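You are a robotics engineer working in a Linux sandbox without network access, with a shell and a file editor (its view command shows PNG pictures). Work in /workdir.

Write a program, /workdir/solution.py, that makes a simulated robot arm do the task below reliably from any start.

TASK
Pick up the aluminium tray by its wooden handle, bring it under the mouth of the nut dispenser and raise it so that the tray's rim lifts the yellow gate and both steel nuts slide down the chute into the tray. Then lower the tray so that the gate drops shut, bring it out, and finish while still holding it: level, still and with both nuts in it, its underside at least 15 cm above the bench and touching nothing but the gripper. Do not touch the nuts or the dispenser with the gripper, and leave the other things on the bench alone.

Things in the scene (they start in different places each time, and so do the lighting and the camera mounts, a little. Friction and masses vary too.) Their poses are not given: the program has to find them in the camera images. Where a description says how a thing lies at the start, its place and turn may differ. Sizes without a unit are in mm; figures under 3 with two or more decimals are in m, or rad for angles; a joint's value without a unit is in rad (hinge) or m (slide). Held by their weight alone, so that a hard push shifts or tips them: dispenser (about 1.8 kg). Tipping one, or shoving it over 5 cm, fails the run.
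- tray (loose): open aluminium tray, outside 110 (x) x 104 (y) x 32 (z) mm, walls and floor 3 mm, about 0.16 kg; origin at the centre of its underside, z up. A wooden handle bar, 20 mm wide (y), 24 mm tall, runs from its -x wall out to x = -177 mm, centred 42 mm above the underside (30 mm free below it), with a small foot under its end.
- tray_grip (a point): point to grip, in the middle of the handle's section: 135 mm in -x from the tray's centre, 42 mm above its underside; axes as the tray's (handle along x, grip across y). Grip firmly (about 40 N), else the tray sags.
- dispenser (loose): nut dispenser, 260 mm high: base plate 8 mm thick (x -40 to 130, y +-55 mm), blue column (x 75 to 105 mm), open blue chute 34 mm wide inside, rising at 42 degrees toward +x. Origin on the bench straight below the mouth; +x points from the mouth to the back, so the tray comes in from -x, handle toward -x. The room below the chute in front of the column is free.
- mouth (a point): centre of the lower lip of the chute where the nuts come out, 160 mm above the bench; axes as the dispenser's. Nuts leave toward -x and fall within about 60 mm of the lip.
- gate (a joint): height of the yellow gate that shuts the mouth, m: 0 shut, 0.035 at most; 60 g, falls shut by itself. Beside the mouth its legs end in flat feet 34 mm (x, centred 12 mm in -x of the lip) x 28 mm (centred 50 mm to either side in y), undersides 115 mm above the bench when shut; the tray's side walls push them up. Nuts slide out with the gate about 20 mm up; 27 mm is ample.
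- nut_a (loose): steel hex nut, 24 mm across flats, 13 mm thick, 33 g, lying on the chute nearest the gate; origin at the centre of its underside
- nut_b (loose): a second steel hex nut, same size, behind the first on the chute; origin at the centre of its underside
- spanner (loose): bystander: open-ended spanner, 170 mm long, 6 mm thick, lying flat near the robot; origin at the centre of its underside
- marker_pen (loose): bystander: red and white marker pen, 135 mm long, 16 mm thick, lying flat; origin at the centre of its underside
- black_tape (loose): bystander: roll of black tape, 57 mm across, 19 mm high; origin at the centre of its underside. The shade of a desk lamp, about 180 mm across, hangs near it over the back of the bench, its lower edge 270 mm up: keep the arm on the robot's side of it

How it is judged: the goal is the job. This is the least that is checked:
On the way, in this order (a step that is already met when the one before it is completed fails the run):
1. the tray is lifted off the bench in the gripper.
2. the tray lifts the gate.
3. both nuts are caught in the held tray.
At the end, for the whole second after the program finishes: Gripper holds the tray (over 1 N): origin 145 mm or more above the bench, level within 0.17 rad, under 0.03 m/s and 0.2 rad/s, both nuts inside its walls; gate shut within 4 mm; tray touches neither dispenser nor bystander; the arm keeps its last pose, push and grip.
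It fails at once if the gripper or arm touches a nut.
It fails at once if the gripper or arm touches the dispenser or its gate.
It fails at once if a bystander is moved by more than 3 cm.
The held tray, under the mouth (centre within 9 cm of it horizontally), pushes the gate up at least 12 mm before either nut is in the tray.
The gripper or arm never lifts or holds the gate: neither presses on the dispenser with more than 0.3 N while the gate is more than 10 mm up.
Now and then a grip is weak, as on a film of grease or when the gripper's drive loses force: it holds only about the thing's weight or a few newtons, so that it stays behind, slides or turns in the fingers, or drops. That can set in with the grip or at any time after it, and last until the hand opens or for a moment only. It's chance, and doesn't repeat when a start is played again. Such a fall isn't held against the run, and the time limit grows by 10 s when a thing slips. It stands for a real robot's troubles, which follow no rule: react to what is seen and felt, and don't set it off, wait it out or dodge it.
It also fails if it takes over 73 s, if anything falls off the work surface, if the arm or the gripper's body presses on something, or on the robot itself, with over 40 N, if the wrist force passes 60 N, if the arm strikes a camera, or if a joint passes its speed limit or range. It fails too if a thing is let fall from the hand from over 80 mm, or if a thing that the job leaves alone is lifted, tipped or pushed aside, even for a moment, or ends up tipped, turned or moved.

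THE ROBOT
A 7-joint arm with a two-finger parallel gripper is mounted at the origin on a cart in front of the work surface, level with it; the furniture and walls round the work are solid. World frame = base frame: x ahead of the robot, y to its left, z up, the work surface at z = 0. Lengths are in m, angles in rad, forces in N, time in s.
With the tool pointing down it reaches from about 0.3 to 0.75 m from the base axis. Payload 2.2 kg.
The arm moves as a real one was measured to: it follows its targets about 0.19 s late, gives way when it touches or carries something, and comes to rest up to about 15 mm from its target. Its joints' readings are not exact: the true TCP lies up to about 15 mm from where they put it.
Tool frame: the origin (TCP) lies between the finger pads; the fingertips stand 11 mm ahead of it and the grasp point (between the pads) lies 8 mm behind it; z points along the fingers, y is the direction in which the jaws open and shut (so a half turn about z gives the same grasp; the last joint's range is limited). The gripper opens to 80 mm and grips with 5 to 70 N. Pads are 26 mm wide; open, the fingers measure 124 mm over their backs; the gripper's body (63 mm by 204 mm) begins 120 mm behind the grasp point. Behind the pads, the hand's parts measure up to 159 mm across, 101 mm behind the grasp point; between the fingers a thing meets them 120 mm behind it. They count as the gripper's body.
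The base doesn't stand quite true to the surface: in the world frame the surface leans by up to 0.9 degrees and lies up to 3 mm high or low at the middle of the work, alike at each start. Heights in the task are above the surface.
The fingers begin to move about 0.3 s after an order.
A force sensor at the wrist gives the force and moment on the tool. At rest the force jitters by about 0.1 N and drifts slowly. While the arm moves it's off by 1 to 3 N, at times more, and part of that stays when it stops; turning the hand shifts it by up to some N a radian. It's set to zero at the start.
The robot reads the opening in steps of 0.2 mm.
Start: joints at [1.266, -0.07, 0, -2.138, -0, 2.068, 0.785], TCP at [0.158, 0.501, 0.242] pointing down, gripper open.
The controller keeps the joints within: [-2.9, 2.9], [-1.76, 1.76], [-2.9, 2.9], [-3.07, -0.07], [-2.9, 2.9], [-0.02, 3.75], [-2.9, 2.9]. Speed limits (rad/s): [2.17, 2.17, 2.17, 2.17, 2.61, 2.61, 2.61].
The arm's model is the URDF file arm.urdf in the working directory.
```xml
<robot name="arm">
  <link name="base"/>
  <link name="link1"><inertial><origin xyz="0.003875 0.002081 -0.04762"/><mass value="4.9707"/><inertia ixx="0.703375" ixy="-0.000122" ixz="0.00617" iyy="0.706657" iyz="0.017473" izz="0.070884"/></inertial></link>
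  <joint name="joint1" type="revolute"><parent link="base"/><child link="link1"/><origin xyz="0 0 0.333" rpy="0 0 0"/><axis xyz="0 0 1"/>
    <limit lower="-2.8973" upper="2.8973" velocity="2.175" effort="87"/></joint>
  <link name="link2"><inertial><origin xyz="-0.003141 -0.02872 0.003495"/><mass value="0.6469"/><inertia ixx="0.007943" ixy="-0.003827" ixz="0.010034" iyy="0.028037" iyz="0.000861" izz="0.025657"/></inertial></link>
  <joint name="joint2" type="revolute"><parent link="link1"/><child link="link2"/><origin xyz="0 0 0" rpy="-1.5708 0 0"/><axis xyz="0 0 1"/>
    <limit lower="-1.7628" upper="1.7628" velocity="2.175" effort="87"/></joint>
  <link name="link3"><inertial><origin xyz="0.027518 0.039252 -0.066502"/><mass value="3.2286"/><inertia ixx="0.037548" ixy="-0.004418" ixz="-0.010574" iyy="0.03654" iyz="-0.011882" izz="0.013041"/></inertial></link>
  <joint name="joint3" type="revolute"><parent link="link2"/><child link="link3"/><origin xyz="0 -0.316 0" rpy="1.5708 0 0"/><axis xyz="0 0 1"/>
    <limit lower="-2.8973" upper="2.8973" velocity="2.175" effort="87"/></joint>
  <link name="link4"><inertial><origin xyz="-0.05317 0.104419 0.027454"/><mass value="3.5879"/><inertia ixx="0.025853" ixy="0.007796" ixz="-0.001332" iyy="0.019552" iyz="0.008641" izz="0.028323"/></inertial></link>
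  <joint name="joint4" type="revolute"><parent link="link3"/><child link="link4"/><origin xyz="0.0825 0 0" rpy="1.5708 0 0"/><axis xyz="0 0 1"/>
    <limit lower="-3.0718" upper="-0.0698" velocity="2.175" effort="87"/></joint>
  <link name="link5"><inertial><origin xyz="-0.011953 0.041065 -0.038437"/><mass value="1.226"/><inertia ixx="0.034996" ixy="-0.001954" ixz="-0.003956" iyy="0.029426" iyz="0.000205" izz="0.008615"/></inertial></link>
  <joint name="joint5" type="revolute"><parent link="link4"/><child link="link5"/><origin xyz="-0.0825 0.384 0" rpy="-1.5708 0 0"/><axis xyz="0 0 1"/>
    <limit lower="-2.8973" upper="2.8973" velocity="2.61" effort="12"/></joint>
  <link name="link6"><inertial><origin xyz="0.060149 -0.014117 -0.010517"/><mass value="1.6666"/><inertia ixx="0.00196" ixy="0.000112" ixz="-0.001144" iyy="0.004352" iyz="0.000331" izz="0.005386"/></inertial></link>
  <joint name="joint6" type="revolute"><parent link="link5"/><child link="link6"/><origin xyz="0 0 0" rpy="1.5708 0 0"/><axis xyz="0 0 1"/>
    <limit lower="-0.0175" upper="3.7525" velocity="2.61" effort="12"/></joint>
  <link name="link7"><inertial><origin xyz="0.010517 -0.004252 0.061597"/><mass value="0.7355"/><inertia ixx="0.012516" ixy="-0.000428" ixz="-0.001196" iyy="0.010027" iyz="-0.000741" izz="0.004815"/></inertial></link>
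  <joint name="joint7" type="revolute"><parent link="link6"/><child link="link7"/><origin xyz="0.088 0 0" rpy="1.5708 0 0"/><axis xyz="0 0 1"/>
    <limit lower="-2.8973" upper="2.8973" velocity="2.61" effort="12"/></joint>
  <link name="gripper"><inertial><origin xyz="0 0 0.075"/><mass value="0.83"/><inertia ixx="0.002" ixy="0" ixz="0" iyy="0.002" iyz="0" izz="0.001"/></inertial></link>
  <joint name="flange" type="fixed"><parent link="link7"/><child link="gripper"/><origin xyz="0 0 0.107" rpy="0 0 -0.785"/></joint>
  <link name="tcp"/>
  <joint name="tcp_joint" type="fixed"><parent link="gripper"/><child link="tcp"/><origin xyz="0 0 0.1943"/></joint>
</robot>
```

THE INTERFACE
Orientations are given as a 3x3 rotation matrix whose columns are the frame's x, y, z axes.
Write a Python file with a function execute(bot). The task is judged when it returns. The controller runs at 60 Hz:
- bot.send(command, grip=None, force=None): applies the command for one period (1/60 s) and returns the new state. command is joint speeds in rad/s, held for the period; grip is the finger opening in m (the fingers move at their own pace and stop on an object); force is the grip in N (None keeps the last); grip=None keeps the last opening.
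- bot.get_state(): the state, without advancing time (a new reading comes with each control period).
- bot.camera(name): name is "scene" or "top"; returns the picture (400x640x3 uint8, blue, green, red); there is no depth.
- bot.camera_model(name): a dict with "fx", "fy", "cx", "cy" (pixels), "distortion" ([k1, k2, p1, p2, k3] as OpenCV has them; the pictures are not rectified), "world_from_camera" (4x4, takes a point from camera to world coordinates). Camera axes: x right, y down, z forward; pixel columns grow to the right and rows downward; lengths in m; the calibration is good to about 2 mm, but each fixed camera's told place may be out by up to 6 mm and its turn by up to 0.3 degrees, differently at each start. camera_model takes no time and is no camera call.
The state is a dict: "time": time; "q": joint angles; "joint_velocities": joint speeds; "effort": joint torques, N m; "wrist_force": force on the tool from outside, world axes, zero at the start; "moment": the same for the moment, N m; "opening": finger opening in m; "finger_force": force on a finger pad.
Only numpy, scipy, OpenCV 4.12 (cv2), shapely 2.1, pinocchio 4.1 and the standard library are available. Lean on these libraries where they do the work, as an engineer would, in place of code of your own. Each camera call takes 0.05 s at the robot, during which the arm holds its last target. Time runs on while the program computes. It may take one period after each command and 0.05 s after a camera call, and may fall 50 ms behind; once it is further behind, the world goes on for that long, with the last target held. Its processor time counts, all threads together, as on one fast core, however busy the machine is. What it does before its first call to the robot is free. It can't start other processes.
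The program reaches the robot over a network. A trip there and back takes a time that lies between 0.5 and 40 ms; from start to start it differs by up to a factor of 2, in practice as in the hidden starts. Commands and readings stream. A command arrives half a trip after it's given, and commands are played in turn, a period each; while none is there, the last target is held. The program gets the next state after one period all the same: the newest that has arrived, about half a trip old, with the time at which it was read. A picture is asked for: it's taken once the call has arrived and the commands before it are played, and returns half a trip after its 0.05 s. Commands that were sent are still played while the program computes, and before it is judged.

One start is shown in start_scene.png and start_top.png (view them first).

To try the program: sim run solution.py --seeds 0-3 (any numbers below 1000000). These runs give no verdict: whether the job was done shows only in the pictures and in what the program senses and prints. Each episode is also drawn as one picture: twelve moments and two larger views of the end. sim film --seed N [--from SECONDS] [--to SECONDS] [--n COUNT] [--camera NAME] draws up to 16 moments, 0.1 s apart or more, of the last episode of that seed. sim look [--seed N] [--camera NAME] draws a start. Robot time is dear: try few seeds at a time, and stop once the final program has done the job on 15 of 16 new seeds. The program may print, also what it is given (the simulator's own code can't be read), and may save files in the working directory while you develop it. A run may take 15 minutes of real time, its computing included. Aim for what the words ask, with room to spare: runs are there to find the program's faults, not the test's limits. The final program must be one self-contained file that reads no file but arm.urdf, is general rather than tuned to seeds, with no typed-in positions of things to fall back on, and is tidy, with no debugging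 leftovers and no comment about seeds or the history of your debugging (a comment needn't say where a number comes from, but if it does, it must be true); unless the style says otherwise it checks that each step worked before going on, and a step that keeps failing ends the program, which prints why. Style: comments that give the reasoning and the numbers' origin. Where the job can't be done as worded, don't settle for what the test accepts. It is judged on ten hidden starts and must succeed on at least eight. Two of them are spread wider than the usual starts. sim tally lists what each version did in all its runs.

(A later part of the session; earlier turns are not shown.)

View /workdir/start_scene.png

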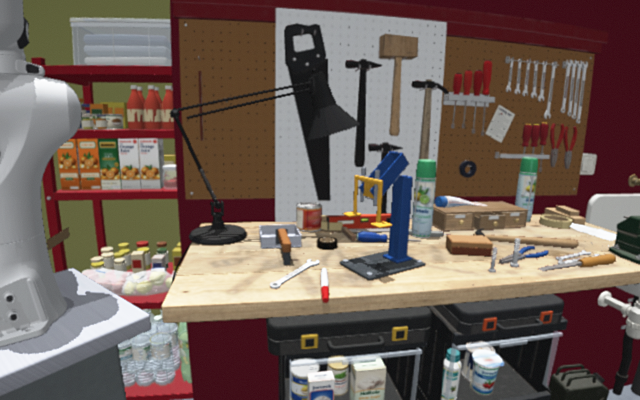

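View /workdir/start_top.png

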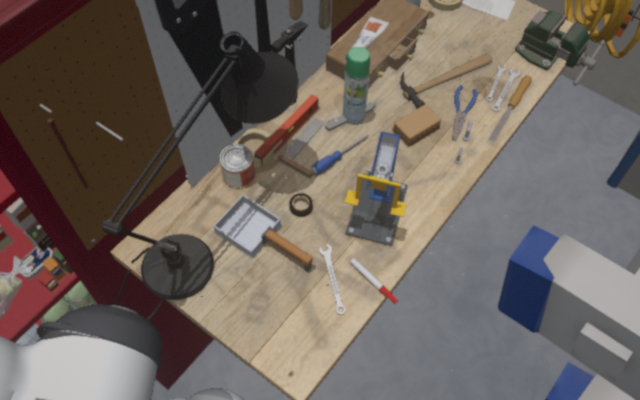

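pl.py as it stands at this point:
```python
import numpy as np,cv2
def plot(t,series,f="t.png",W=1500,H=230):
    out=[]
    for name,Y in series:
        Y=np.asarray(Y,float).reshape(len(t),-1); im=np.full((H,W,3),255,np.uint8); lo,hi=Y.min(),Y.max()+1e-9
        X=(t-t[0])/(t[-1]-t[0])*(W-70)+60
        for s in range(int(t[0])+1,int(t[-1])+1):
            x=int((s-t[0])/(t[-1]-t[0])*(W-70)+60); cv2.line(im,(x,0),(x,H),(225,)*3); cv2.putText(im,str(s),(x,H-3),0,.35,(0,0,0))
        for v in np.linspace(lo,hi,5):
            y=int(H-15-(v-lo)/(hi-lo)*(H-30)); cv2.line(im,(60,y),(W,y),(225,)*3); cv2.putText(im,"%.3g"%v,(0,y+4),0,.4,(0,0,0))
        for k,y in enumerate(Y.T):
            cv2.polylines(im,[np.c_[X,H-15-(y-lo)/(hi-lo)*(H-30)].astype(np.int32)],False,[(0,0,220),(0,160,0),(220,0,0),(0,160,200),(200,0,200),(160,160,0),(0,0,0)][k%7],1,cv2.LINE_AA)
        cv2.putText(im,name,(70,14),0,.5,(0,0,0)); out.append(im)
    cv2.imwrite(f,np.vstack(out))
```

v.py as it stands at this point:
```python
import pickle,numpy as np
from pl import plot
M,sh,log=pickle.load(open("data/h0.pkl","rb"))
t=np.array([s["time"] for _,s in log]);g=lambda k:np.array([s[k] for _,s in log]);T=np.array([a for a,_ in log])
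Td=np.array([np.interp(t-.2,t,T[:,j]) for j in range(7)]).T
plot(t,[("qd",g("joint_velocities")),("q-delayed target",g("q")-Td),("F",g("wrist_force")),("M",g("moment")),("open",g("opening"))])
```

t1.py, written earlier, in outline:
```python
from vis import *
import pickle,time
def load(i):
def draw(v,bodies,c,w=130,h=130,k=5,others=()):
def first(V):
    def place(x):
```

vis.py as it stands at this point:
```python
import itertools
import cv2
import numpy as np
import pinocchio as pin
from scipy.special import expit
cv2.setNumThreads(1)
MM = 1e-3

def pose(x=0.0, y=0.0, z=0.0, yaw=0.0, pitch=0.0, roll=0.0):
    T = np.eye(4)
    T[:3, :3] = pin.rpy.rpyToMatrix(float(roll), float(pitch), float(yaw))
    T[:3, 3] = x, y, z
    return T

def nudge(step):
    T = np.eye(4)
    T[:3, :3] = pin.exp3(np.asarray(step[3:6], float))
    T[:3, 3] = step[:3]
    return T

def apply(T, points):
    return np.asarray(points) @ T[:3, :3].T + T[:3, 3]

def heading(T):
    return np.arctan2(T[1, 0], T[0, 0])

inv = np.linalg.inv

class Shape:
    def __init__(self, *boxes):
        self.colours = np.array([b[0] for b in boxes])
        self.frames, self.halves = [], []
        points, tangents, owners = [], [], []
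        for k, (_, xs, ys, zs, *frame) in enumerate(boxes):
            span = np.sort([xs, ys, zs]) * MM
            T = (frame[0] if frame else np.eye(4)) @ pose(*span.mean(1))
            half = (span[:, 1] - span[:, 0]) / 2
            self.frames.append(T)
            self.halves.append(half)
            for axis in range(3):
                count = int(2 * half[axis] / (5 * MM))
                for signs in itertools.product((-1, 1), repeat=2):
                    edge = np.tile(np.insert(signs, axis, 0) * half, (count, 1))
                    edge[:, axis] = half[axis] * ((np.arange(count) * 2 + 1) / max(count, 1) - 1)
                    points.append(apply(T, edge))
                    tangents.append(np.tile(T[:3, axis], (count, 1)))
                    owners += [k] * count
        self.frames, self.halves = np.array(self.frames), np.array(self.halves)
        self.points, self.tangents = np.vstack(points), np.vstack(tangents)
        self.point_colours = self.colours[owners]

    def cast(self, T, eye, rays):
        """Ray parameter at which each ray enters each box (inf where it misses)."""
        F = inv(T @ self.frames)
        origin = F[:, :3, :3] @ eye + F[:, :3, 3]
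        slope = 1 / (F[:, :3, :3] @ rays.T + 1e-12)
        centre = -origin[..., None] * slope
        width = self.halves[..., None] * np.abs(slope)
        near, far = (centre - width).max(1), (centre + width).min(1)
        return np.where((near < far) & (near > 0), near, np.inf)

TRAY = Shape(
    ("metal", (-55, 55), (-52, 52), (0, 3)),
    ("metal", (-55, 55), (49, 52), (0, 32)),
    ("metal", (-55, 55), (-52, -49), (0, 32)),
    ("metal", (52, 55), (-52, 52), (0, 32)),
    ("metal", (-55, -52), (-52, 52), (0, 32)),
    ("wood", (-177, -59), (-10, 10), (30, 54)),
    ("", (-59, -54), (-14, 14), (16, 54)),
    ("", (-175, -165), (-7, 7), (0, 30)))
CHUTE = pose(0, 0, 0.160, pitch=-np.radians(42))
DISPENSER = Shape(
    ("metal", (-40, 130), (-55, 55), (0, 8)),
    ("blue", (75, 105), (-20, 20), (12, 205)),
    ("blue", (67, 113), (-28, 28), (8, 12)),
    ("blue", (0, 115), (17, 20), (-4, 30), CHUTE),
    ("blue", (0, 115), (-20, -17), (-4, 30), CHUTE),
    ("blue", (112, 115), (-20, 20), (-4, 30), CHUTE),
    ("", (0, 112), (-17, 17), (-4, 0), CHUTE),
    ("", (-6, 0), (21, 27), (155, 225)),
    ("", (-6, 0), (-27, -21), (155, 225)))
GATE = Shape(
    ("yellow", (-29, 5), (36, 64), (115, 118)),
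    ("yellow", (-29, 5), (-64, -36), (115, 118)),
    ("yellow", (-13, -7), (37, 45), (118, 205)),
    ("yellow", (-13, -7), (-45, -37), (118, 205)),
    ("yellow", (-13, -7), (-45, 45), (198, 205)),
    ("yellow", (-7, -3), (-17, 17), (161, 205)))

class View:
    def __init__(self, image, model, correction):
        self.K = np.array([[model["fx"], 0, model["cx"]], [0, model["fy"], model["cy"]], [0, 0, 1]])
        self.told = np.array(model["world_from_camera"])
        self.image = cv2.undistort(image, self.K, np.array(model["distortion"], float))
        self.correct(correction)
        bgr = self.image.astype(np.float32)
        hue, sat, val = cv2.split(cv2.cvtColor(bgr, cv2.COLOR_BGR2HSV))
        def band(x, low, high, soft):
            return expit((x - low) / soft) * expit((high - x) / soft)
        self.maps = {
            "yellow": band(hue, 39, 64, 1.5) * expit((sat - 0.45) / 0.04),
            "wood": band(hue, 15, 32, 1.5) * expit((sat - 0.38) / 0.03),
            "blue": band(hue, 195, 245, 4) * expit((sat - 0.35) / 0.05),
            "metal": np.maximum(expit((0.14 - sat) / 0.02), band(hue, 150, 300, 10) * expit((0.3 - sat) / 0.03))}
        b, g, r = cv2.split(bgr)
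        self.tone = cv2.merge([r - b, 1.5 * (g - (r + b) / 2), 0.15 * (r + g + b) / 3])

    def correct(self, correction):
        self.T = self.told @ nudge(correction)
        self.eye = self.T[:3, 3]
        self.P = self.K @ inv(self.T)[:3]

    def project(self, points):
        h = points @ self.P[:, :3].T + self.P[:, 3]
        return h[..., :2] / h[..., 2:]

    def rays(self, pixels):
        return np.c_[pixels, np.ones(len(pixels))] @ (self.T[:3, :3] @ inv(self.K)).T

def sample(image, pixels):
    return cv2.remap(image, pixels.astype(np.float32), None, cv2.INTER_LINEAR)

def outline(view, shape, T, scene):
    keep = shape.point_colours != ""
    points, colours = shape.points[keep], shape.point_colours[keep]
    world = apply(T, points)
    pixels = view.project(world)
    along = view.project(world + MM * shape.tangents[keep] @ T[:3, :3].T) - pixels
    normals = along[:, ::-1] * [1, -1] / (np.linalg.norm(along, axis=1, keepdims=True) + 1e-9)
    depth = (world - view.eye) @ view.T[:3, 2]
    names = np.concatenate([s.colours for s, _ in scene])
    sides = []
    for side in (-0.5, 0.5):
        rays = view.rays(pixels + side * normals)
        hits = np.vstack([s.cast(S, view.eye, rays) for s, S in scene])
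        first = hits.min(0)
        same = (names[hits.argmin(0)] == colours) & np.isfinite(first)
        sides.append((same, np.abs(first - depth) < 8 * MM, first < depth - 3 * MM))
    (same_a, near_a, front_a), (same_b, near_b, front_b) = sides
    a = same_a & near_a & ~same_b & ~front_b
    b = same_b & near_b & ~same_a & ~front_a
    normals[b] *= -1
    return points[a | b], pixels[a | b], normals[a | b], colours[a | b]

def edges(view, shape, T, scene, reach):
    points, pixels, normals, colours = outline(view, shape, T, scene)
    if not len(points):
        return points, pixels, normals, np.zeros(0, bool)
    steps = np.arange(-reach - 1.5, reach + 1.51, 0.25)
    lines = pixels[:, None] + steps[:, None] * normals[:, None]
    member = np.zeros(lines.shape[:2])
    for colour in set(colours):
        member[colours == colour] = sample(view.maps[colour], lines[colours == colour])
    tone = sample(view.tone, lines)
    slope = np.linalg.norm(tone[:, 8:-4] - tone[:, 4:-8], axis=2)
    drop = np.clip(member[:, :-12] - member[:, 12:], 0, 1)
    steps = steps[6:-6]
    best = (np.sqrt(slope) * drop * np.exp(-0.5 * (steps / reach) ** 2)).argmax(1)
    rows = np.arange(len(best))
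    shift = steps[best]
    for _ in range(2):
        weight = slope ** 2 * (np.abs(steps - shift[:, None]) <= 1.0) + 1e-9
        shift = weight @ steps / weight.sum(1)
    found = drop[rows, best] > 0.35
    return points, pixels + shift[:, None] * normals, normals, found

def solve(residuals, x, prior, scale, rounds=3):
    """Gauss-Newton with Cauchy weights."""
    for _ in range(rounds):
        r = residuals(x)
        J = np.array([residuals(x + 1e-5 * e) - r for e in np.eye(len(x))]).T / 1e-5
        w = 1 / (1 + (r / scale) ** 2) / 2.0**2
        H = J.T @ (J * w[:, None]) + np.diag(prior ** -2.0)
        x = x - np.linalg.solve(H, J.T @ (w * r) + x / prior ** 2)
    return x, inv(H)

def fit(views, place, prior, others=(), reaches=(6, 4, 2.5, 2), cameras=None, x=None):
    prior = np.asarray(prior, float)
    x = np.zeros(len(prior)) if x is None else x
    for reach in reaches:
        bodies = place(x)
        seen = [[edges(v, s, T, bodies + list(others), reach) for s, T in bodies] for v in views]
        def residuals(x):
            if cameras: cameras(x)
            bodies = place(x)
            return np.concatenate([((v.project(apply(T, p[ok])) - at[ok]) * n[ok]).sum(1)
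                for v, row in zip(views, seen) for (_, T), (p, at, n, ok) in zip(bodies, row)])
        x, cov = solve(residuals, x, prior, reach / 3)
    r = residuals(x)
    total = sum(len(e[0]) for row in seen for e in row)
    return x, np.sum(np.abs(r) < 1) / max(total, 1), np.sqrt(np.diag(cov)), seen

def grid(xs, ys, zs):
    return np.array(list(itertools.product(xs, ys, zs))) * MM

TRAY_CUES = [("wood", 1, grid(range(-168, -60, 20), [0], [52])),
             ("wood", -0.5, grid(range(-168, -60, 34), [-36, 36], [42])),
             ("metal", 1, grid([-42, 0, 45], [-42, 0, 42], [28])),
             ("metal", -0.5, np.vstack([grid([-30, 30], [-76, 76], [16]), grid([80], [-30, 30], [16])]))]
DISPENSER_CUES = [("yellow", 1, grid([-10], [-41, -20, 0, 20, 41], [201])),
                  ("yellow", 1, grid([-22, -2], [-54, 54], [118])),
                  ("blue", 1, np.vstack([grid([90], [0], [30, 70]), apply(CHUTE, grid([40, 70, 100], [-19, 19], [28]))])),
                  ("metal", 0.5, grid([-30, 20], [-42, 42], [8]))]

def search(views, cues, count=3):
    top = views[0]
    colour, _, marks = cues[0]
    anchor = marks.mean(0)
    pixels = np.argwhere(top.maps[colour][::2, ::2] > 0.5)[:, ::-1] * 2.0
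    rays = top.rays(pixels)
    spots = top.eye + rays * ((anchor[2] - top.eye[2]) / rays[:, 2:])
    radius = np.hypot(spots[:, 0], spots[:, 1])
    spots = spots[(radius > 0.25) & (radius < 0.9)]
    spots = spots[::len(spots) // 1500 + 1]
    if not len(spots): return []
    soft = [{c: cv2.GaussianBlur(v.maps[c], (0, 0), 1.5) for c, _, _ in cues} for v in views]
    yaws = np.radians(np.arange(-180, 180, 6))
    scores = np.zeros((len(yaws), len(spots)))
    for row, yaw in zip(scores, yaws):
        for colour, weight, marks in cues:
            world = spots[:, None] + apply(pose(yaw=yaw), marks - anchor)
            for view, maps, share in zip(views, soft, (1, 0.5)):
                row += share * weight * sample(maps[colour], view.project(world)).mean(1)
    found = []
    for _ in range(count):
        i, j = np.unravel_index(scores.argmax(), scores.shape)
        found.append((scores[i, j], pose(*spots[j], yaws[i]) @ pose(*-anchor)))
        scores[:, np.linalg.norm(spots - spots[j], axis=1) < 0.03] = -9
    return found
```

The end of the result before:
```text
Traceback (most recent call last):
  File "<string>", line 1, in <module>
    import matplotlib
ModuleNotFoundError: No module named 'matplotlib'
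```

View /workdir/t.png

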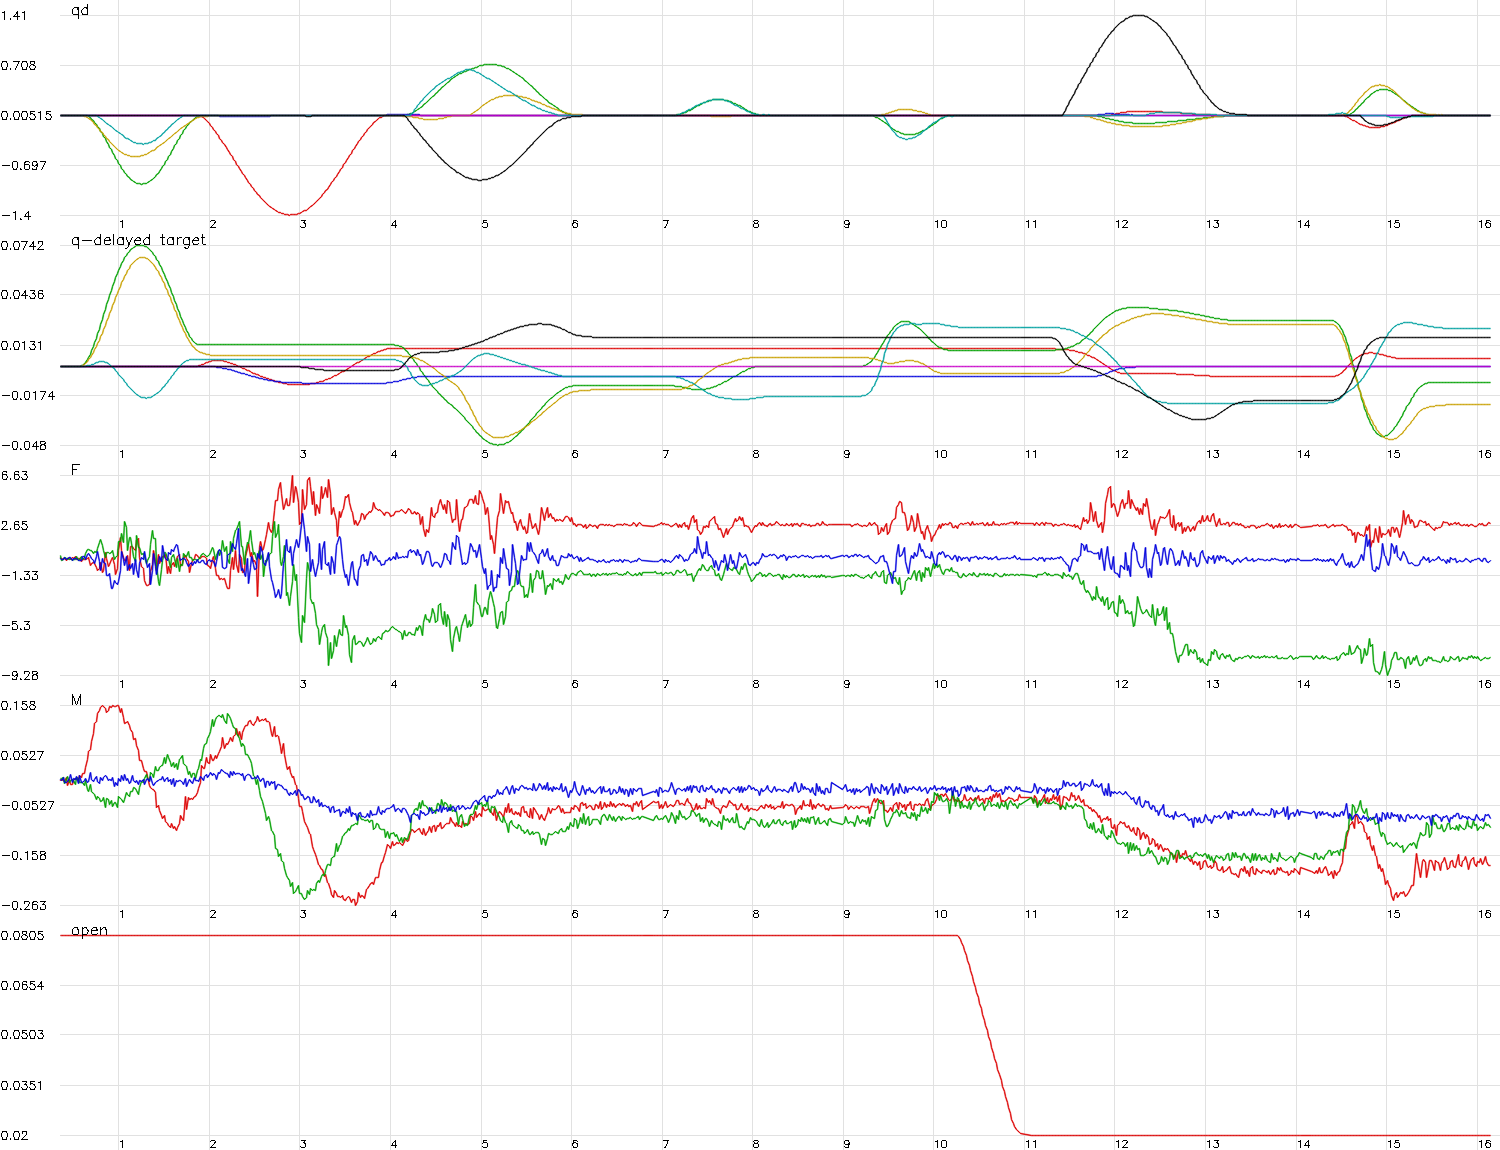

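```bash
cd /workdir; cat > v.py <<'E'
import pickle,numpy as np
from pl import plot
from scipy.optimize import least_squares
exec(open("vis.py").read());exec(open("arm.py").read())
np.set_printoptions(precision=3,suppress=True,linewidth=150)
class B: 
    def get_state(s): return {"q":np.zeros(7)}
arm=Arm(B())
for f in("h1","h0"):
  M,sh,log=pickle.load(open(f"data/{f}.pkl","rb"))
  t=np.array([s["time"] for _,s in log]);g=lambda k:np.array([s[k] for _,s in log]);T=np.array([a for a,_ in log])
  q,v=g("q"),g("joint_velocities")
  J=np.array([pin.computeFrameJacobian(arm.model,arm.data,x,arm.model.getFrameId("gripper"),pin.LOCAL_WORLD_ALIGNED).copy() for x in q])
  G=np.array([pin.computeGeneralizedGravity(arm.model,arm.data,x).copy() for x in q])
  tau=g("effort")-G
  A=np.einsum("nai,naj->nij",J[:,:3],J[:,:3]);Bm=np.einsum("nai,naj->nij",J[:,3:],J[:,3:])
  def pred(p):
    e=np.array([np.interp(t-p[0],t,T[:,j]) for j in range(7)]).T-q
    m=lambda A,e:np.einsum("nij,nj->ni",A,e)
    return p[1]*m(A,e)+p[2]*m(Bm,e)+p[3:10]*e-p[10]*m(A,v)-p[11]*m(Bm,v)-p[12:19]*v
  p0=np.array([.07,400,15,40,30,50,25,35,25,10,37,2,4,6,5,5,3,2,1.])
  r=least_squares(lambda p:(pred(p)+p[19:]-tau).ravel(),np.r_[p0,np.zeros(7)],loss="soft_l1",f_scale=.1);print(r.x,np.std(r.fun))
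plot(t,[("qd",v),("tau",tau),("pred",pred(r.x)),("F",pred(p0))])
E
python3 v.py
```

View /workdir/t.png

```text
[  0.081 383.63   14.755  42.565  30.086  31.579  26.23  449.536  24.686  10.219  35.362   1.937   5.342   7.458   8.438   5.982   0.623   2.198
   1.254  -0.167   0.09   -0.105  -0.105   0.     -0.044  -0.03 ] 0.059003198191324956
[  0.073 382.444  13.819  41.905  30.8    42.168  26.352 236.67   25.247  10.931  34.927   1.813   5.273   7.58    7.956   6.057   0.097   2.273
   1.337  -0.169   0.07   -0.158  -0.109  -0.008  -0.04   -0.029] 0.05744183589901508
```

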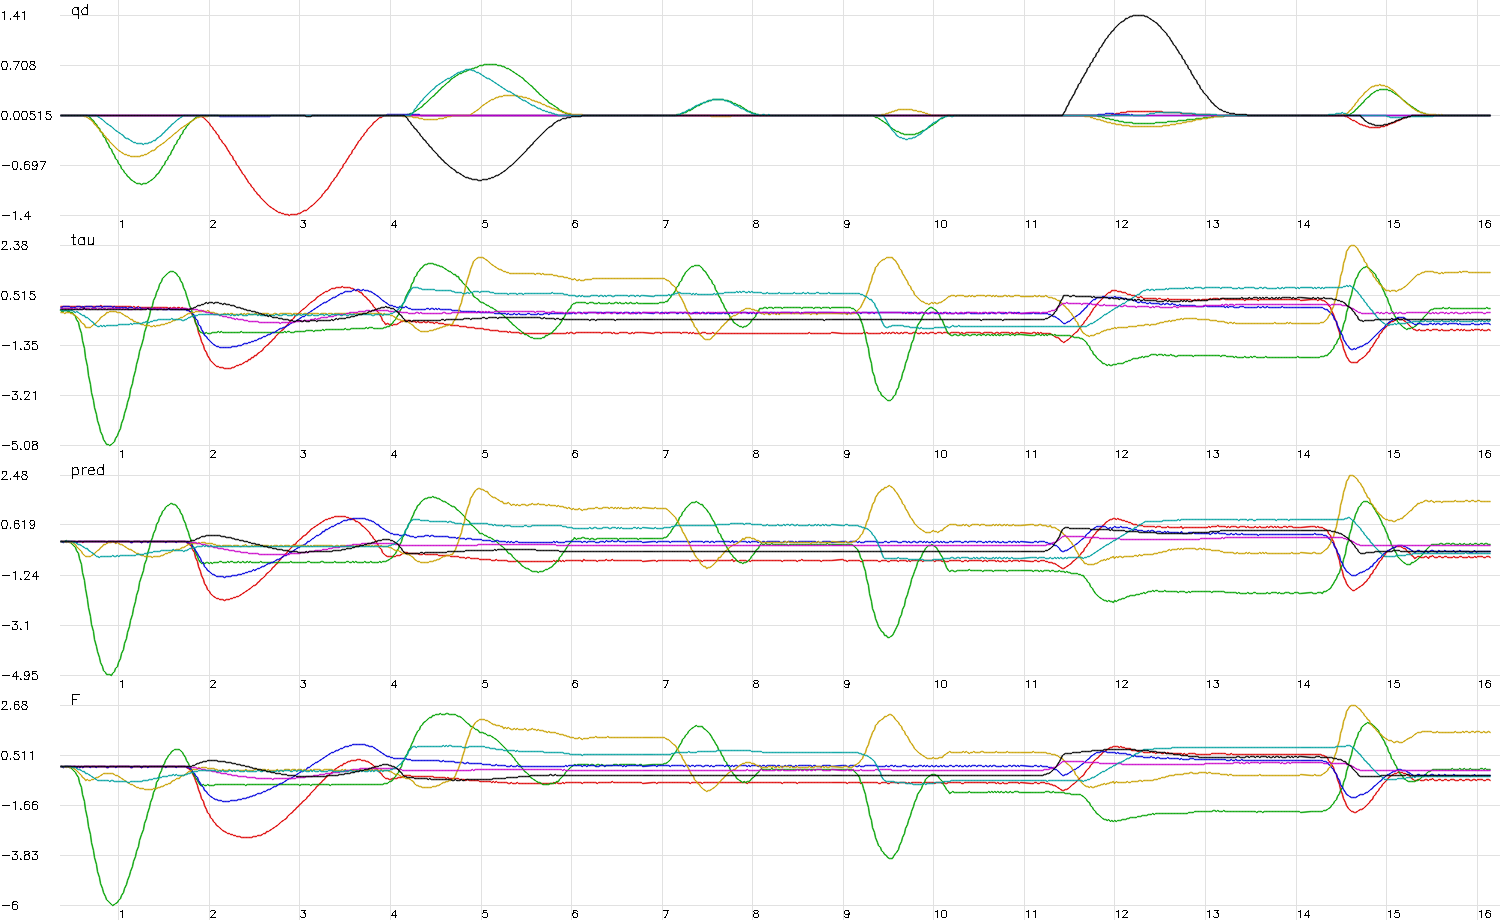

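```bash
cd /workdir; cp vis.py vis0.py; python3 - <<'E'
s=open("vis.py").read()
a=s.index("class Shape:");b=s.index("class View:")
new='''def grid(xs, ys, zs):
    """All combinations of the given coordinates: mm in, m out."""
    return np.array(list(itertools.product(xs, ys, zs))) * MM


class Shape:
    """A rigid body made of convex pieces, each given as (colour, corners).

    Pieces whose colour is "" only hide things; their own outline is not used.
    """

    def __init__(self, *pieces):
        self.colours = np.array([colour for colour, _ in pieces])
        planes, points, tangents, colours = [], [], [], []
        for colour, corners in pieces:
            faces = np.unique(ConvexHull(corners).equations.round(6), axis=0)
            planes.append(faces)
            on_face = np.abs(corners @ faces[:, :3].T + faces[:, 3]) < 1e-5
            for i, j in itertools.combinations(range(len(corners)), 2):
                if np.sum(on_face[i] & on_face[j]) >= 2:  # two faces meet in an edge
                    edge = corners[j] - corners[i]
                    count = int(np.linalg.norm(edge) / (5 * MM) + 0.01)  # a sample per two pixels
                    points += [corners[i] + edge * (k + 0.5) / count for k in range(count)]
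                    tangents += [edge / np.linalg.norm(edge)] * count
                    colours += [colour] * count
        most = max(map(len, planes))
        self.planes = np.array([np.resize(faces, (most, 4)) for faces in planes])
        self.points, self.tangents, self.point_colours = map(np.array, (points, tangents, colours))

    def cast(self, T, eye, rays):
        """Depth at which each ray enters each piece of the body at T; inf where it misses."""
        planes = self.planes @ inv(T)
        slope = planes[..., :3] @ rays.T
        depth = -(planes @ np.r_[eye, 1])[..., None] / (slope + 1e-12)
        enter = np.where(slope < 0, depth, 0).max(1)
        leave = np.where(slope < 0, np.inf, depth).min(1)
        return np.where(enter < leave, enter, np.inf)

    def distance(self, T, points):
        """A lower bound on the distance from the body at T to the nearest of the points."""
        planes = self.planes @ inv(T)
        return (planes[..., :3] @ points.T + planes[..., 3:]).max(1).min()


def block(colour, xs, ys, zs, frame=np.eye(4)):
    return colour, apply(frame, grid(xs, ys, zs))


def mirrored(piece):
    """The piece and its twin on the other side of y = 0."""
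    return piece, (piece[0], piece[1] * [1, -1, 1])


TRAY = Shape(
    block("metal", (-52, 52), (-49, 49), (0, 3)),
    *mirrored(block("metal", (-55, 55), (49, 52), (0, 32))),
    block("metal", (52, 55), (-52, 52), (0, 32)),
    block("metal", (-55, -52), (-52, 52), (0, 32)),
    block("wood", (-177, -59), (-10, 10), (30, 54)),
    block("", (-59, -54), (-14, 14), (16, 54)),
    block("", (-175, -165), (-7, 7), (0, 30)))
CHUTE = pose(z=0.160, pitch=-np.radians(42))
def disp(p): return Shape(
    block("metal", (-40, 130), (-55, 55), (0, 8)),
    block("blue", (75, 105), (-p[0], p[0]), (12, p[1])),
    block("blue", (90-p[2], 90+p[2]), (-p[3], p[3]), (8, 12)),
    *mirrored(block("blue", (0, p[4]), (17, p[7]), (p[5], p[6]), CHUTE)),
    block("blue", (p[4]-3, p[4]), (-p[7], p[7]), (p[5], p[6]), CHUTE),
    block("", (0, p[4]-3), (-17, 17), (-4, 0), CHUTE),
    *mirrored(block("", (-6, 0), (21, 27), (155, 225))))
def gate(p): return Shape(
    *mirrored(block("yellow", (-29, 5), (36, 64), (115, p[0]))),
    *mirrored(block("yellow", (p[1], p[2]), (p[3], p[4]), (118, p[6]))),
    block("yellow", (p[1], p[2]), (-p[4], p[4]), (p[5], p[6])),
    block("yellow", (p[7], p[7]+4), (-17, 17), (p[8], p[6])))
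PD=[16,205,21,22,115,-4,30,20.];PG=[118,-13,-7,37,45,198,205,-7,161.]
DISPENSER=disp(PD);GATE=gate(PG)

'''
s=s[:a]+new+s[b:]
s=s.replace('''def grid(xs, ys, zs):
    return np.array(list(itertools.product(xs, ys, zs))) * MM
''','').replace("from scipy.special","from scipy.spatial import ConvexHull\nfrom scipy.special")
s=s.replace('band(hue, 39, 64, 1.5)','band(hue, 38, 66, 1.5)').replace('band(hue, 15, 32, 1.5) * expit((sat - 0.38)','band(hue, 15, 34, 1.5) * expit((sat - 0.40)').replace('            "blue": band','            "amber": band(hue, 32, 46, 1) * expit((sat - 0.46) / 0.03),\n            "blue": band')
open("vis.py","w").write(s)
E
cat > v.py <<'E'
import vis,t1
from vis import *
p=np.array(PD+PG)
mk=lambda p:(disp(p[:8]),gate(p[8:]))
for it in range(3):
  t1.DISPENSER,t1.GATE=mk(p);data=[];qs=[];cs=[]
  for i in range(14):
    V=t1.load(i);B,x,q,_,_=t1.first(V);data.append((V,B));qs.append(q);cs.append(x[6:])
  # signed offset of the seen edge from the model's, as each dimension is varied
  def cost(p):
    S=mk(p);c=[]
    for V,B in data[::2]:
      sc=[(s,B[1][1]) for s in S]
      for v in V:
        for s,T in sc:
          pts,at,n,ok=edges(v,s,T,sc,2);r=((v.project(apply(T,pts))-at)*n).sum(1);c.append(np.where(ok,np.log1p((r/.5)**2),2))
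    return np.concatenate(c).mean()
  c0=cost(p)
  for k in range(len(p)):
    for d in(1,-1):
      while True:
        n=p.copy();n[k]+=d;c=cost(n)
        if c<c0-.001:p,c0=n,c
        else:break
  print(np.mean(qs),c0,p,np.mean(cs,0)*1000)
E
time OMP_NUM_THREADS=1 python3 v.py
```

```text
0.8499924885657385 0.6378146121651056 [ 15. 204.  24.  25. 115.  -4.  29.  19. 118. -13.  -8.  37.  44. 198. 206.  -7. 164.] [-1.484 -0.998 -2.831 -0.161  0.392 -0.639  1.459  1.374 -0.564 -0.358  0.487 -0.085]
0.8711999436519572 0.6085373724748395 [ 15. 203.  24.  25. 115.  -4.  29.  19. 118. -13.  -8.  36.  44. 197. 206.  -7. 164.] [-1.209 -0.778 -2.316 -0.77   0.426 -0.546  1.239  1.33  -0.363 -0.842  0.223  0.684]
0.8701884484666305 0.6016123460957706 [ 15. 203.  24.  25. 115.  -4.  29.  19. 118. -13.  -8.  36.  44. 197. 206.  -8. 165.] [-1.209 -0.62  -2.043 -0.832  0.506 -0.561  1.238  1.381 -0.336 -0.907  0.168  0.79 ]

real	0m19.847s
user	0m19.536s
sys	0m0.232s
```

```bash
cd /workdir; python3 - <<'E'
s=open("vis.py").read()
a=s.index("def disp(p)");b=s.index("class View:")
new='''DISPENSER = Shape(
    block("metal", (-40, 130), (-55, 55), (0, 8)),
    block("blue", (75, 105), (-15, 15), (12, 203)),
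    block("blue", (66, 114), (-24, 24), (8, 12)),
    *mirrored(block("blue", (0, 115), (17, 20), (-4, 29), CHUTE)),
    block("blue", (112, 115), (-20, 20), (-4, 29), CHUTE),
    block("", (0, 112), (-17, 17), (-4, 0), CHUTE),
    *mirrored(block("", (-6, 0), (21, 27), (155, 225))))
GATE = Shape(
    *mirrored(block("yellow", (-29, 5), (36, 64), (115, 118))),
    *mirrored(block("yellow", (-13, -7), (36, 44), (118, 206))),
    block("yellow", (-13, -7), (-44, 44), (197, 206)),
    block("yellow", (-8, -4), (-17, 17), (164, 206)))
FINGER = Shape(("amber", np.vstack([grid((-13, 13), [y], [z]) for y, z in
                                    [(0, -19), (2, -19), (20, 19), (35, 62), (39, 101), (0, 101)]])))
def rod(start, end, radius):
    start, end = np.array(start) * MM, np.array(end) * MM
    turns = np.arange(8) * np.pi / 4
    ring = radius * MM * np.c_[np.cos(turns), np.sin(turns)] @ null_space([end - start]).T
    return "", np.vstack([start + ring, end + ring])
PALM = Shape(block("", (-32, 32), (-102, 102), (120, 195)), rod((0, 0, 195), (0, 0, 375), 52))
LINKS = {
    "link3": Shape(rod((0, 0, -316), (0, 0, -60), 72)),
    "link4": Shape(rod((0, 0, -110), (0, 0, 110), 75)),
    "link5": Shape(rod((0, 0, -384), (0, 0, -160), 72), rod((0, 60, -200), (0, 85, 0), 50), rod((0, -55, 0), (0, 125, 0), 58)),
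    "link6": Shape(rod((0, 0, 0), (88, 0, 0), 62))}

'''
s=s[:a]+new+s[b:]
s=s.replace("from scipy.spatial","from scipy.linalg import null_space\nfrom scipy.spatial")
open("vis.py","w").write(s)
E
cat > v.py <<'E'
import t1,pickle
from vis import *
exec(open("arm.py").read())
class B: 
    def get_state(s): return {"q":np.zeros(7)}
arm=Arm(B());rows=[];rows2=[]
for f in("h0","h1"):
  M,sh,log=pickle.load(open(f"data/{f}.pkl","rb"))
  V=[View(sh[0][0][n],M[n],np.zeros(6)) for n in M];B,x,q,_,_=t1.first(V);cor=x[6:].reshape(2,6);r=[];r2=[]
  for i in range(1,6):
    V=[View(sh[i][0][n],M[n],c) for n,c in zip(M,cor)];H=arm.fk(sh[i][1]["q"])@pose(z=-.008)@DOWN;w=sh[i][1]["opening"]/2
    links=[(s,arm.data.oMf[arm.model.getFrameId(n)].homogeneous.copy()) for n,s in LINKS.items()]+[(PALM,H)]
    def place(x):
        W=H.copy();W[:3,3]+=x[:3];W[:3,:3]=pin.exp3(x[3:6])@H[:3,:3]
        return [(FINGER,W@pose(y=w)),(FINGER,W@pose(y=-w,yaw=np.pi))]
    x,q,sd,seen=fit(V,place,[.008]*3+[.01]*3,links+B,reaches=(8,5,3,2))
    print(f,i,(x*1000).round(1),round(q,2),(sd*1000).round(1),[sum(e[3].sum() for e in r_) for r_ in seen])
    if i in(1,2,5):
      r.append(np.vstack([t1.draw(v,place(x),apply(H,[0,0,.04]),90,80,5,links+B) for v in V]))
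      v=V[0];px=np.mgrid[0:400:2,0:640:2].reshape(2,-1).T[:,::-1]*1.;m=np.isfinite(np.vstack([s.cast(T,v.eye,v.rays(px)) for s,T in links]).min(0)).reshape(200,320)
      im=v.image.copy();cv2.drawContours(im,[c*2 for c in cv2.findContours(m.astype(np.uint8),1,1)[0]],-1,(0,0,255));r2.append(im[:,:480])
  rows.append(np.hstack(r));rows2.append(np.hstack(r2))
cv2.imwrite("t.png",np.vstack(rows));cv2.imwrite("s.png",np.vstack(rows2))
E
OMP_NUM_THREADS=1 python3 v.py
```

View /workdir/t.png

View /workdir/s.png

```text
h0 1 [ 0.   3.2 -6.   4.9  3.1  2.8] 0.8 [1.1 0.9 1.9 8.6 9.1 9.4] [np.int64(27), np.int64(105)]
h0 2 [-0.5  3.  -5.6  5.2  4.   2.9] 0.91 [1.1 0.9 1.3 8.3 8.9 9.5] [np.int64(23), np.int64(128)]
h0 3 [ 1.1  3.5 -6.9  5.2  3.9 -0. ] 0.82 [1.1 0.8 1.7 8.7 9.3 9.8] [np.int64(32), np.int64(77)]
h0 4 [-1.9  0.9 -4.4  5.4  3.2  0.5] 0.82 [1.  1.  1.5 9.1 9.3 9.8] [np.int64(26), np.int64(55)]
h0 5 [-1.8  1.7 -3.6  4.   2.5  1.2] 0.82 [1.1 0.9 1.7 9.  9.1 9.8] [np.int64(29), np.int64(69)]
h1 1 [-2.   7.8 -5.4  4.2  1.6  3.6] 0.88 [1.  0.9 1.3 8.4 9.  9.2] [np.int64(26), np.int64(108)]
h1 2 [-2.1  8.5 -6.4  6.1  3.   3.7] 0.89 [1.  0.9 1.1 8.3 9.  9.3] [np.int64(24), np.int64(122)]
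h1 3 [-2.   8.5 -5.6  2.4  2.3  2.9] 0.88 [1.  0.7 1.6 8.7 9.2 9.7] [np.int64(35), np.int64(85)]
h1 4 [-1.1  7.6 -5.3  1.4  2.2  2. ] 0.86 [0.9 0.9 0.9 8.7 9.  9.1] [np.int64(23), np.int64(87)]
h1 5 [-0.6  7.4 -5.3  4.2  2.   1.1] 0.87 [0.9 0.7 0.8 8.4 9.3 9.4] [np.int64(35), np.int64(91)]
```

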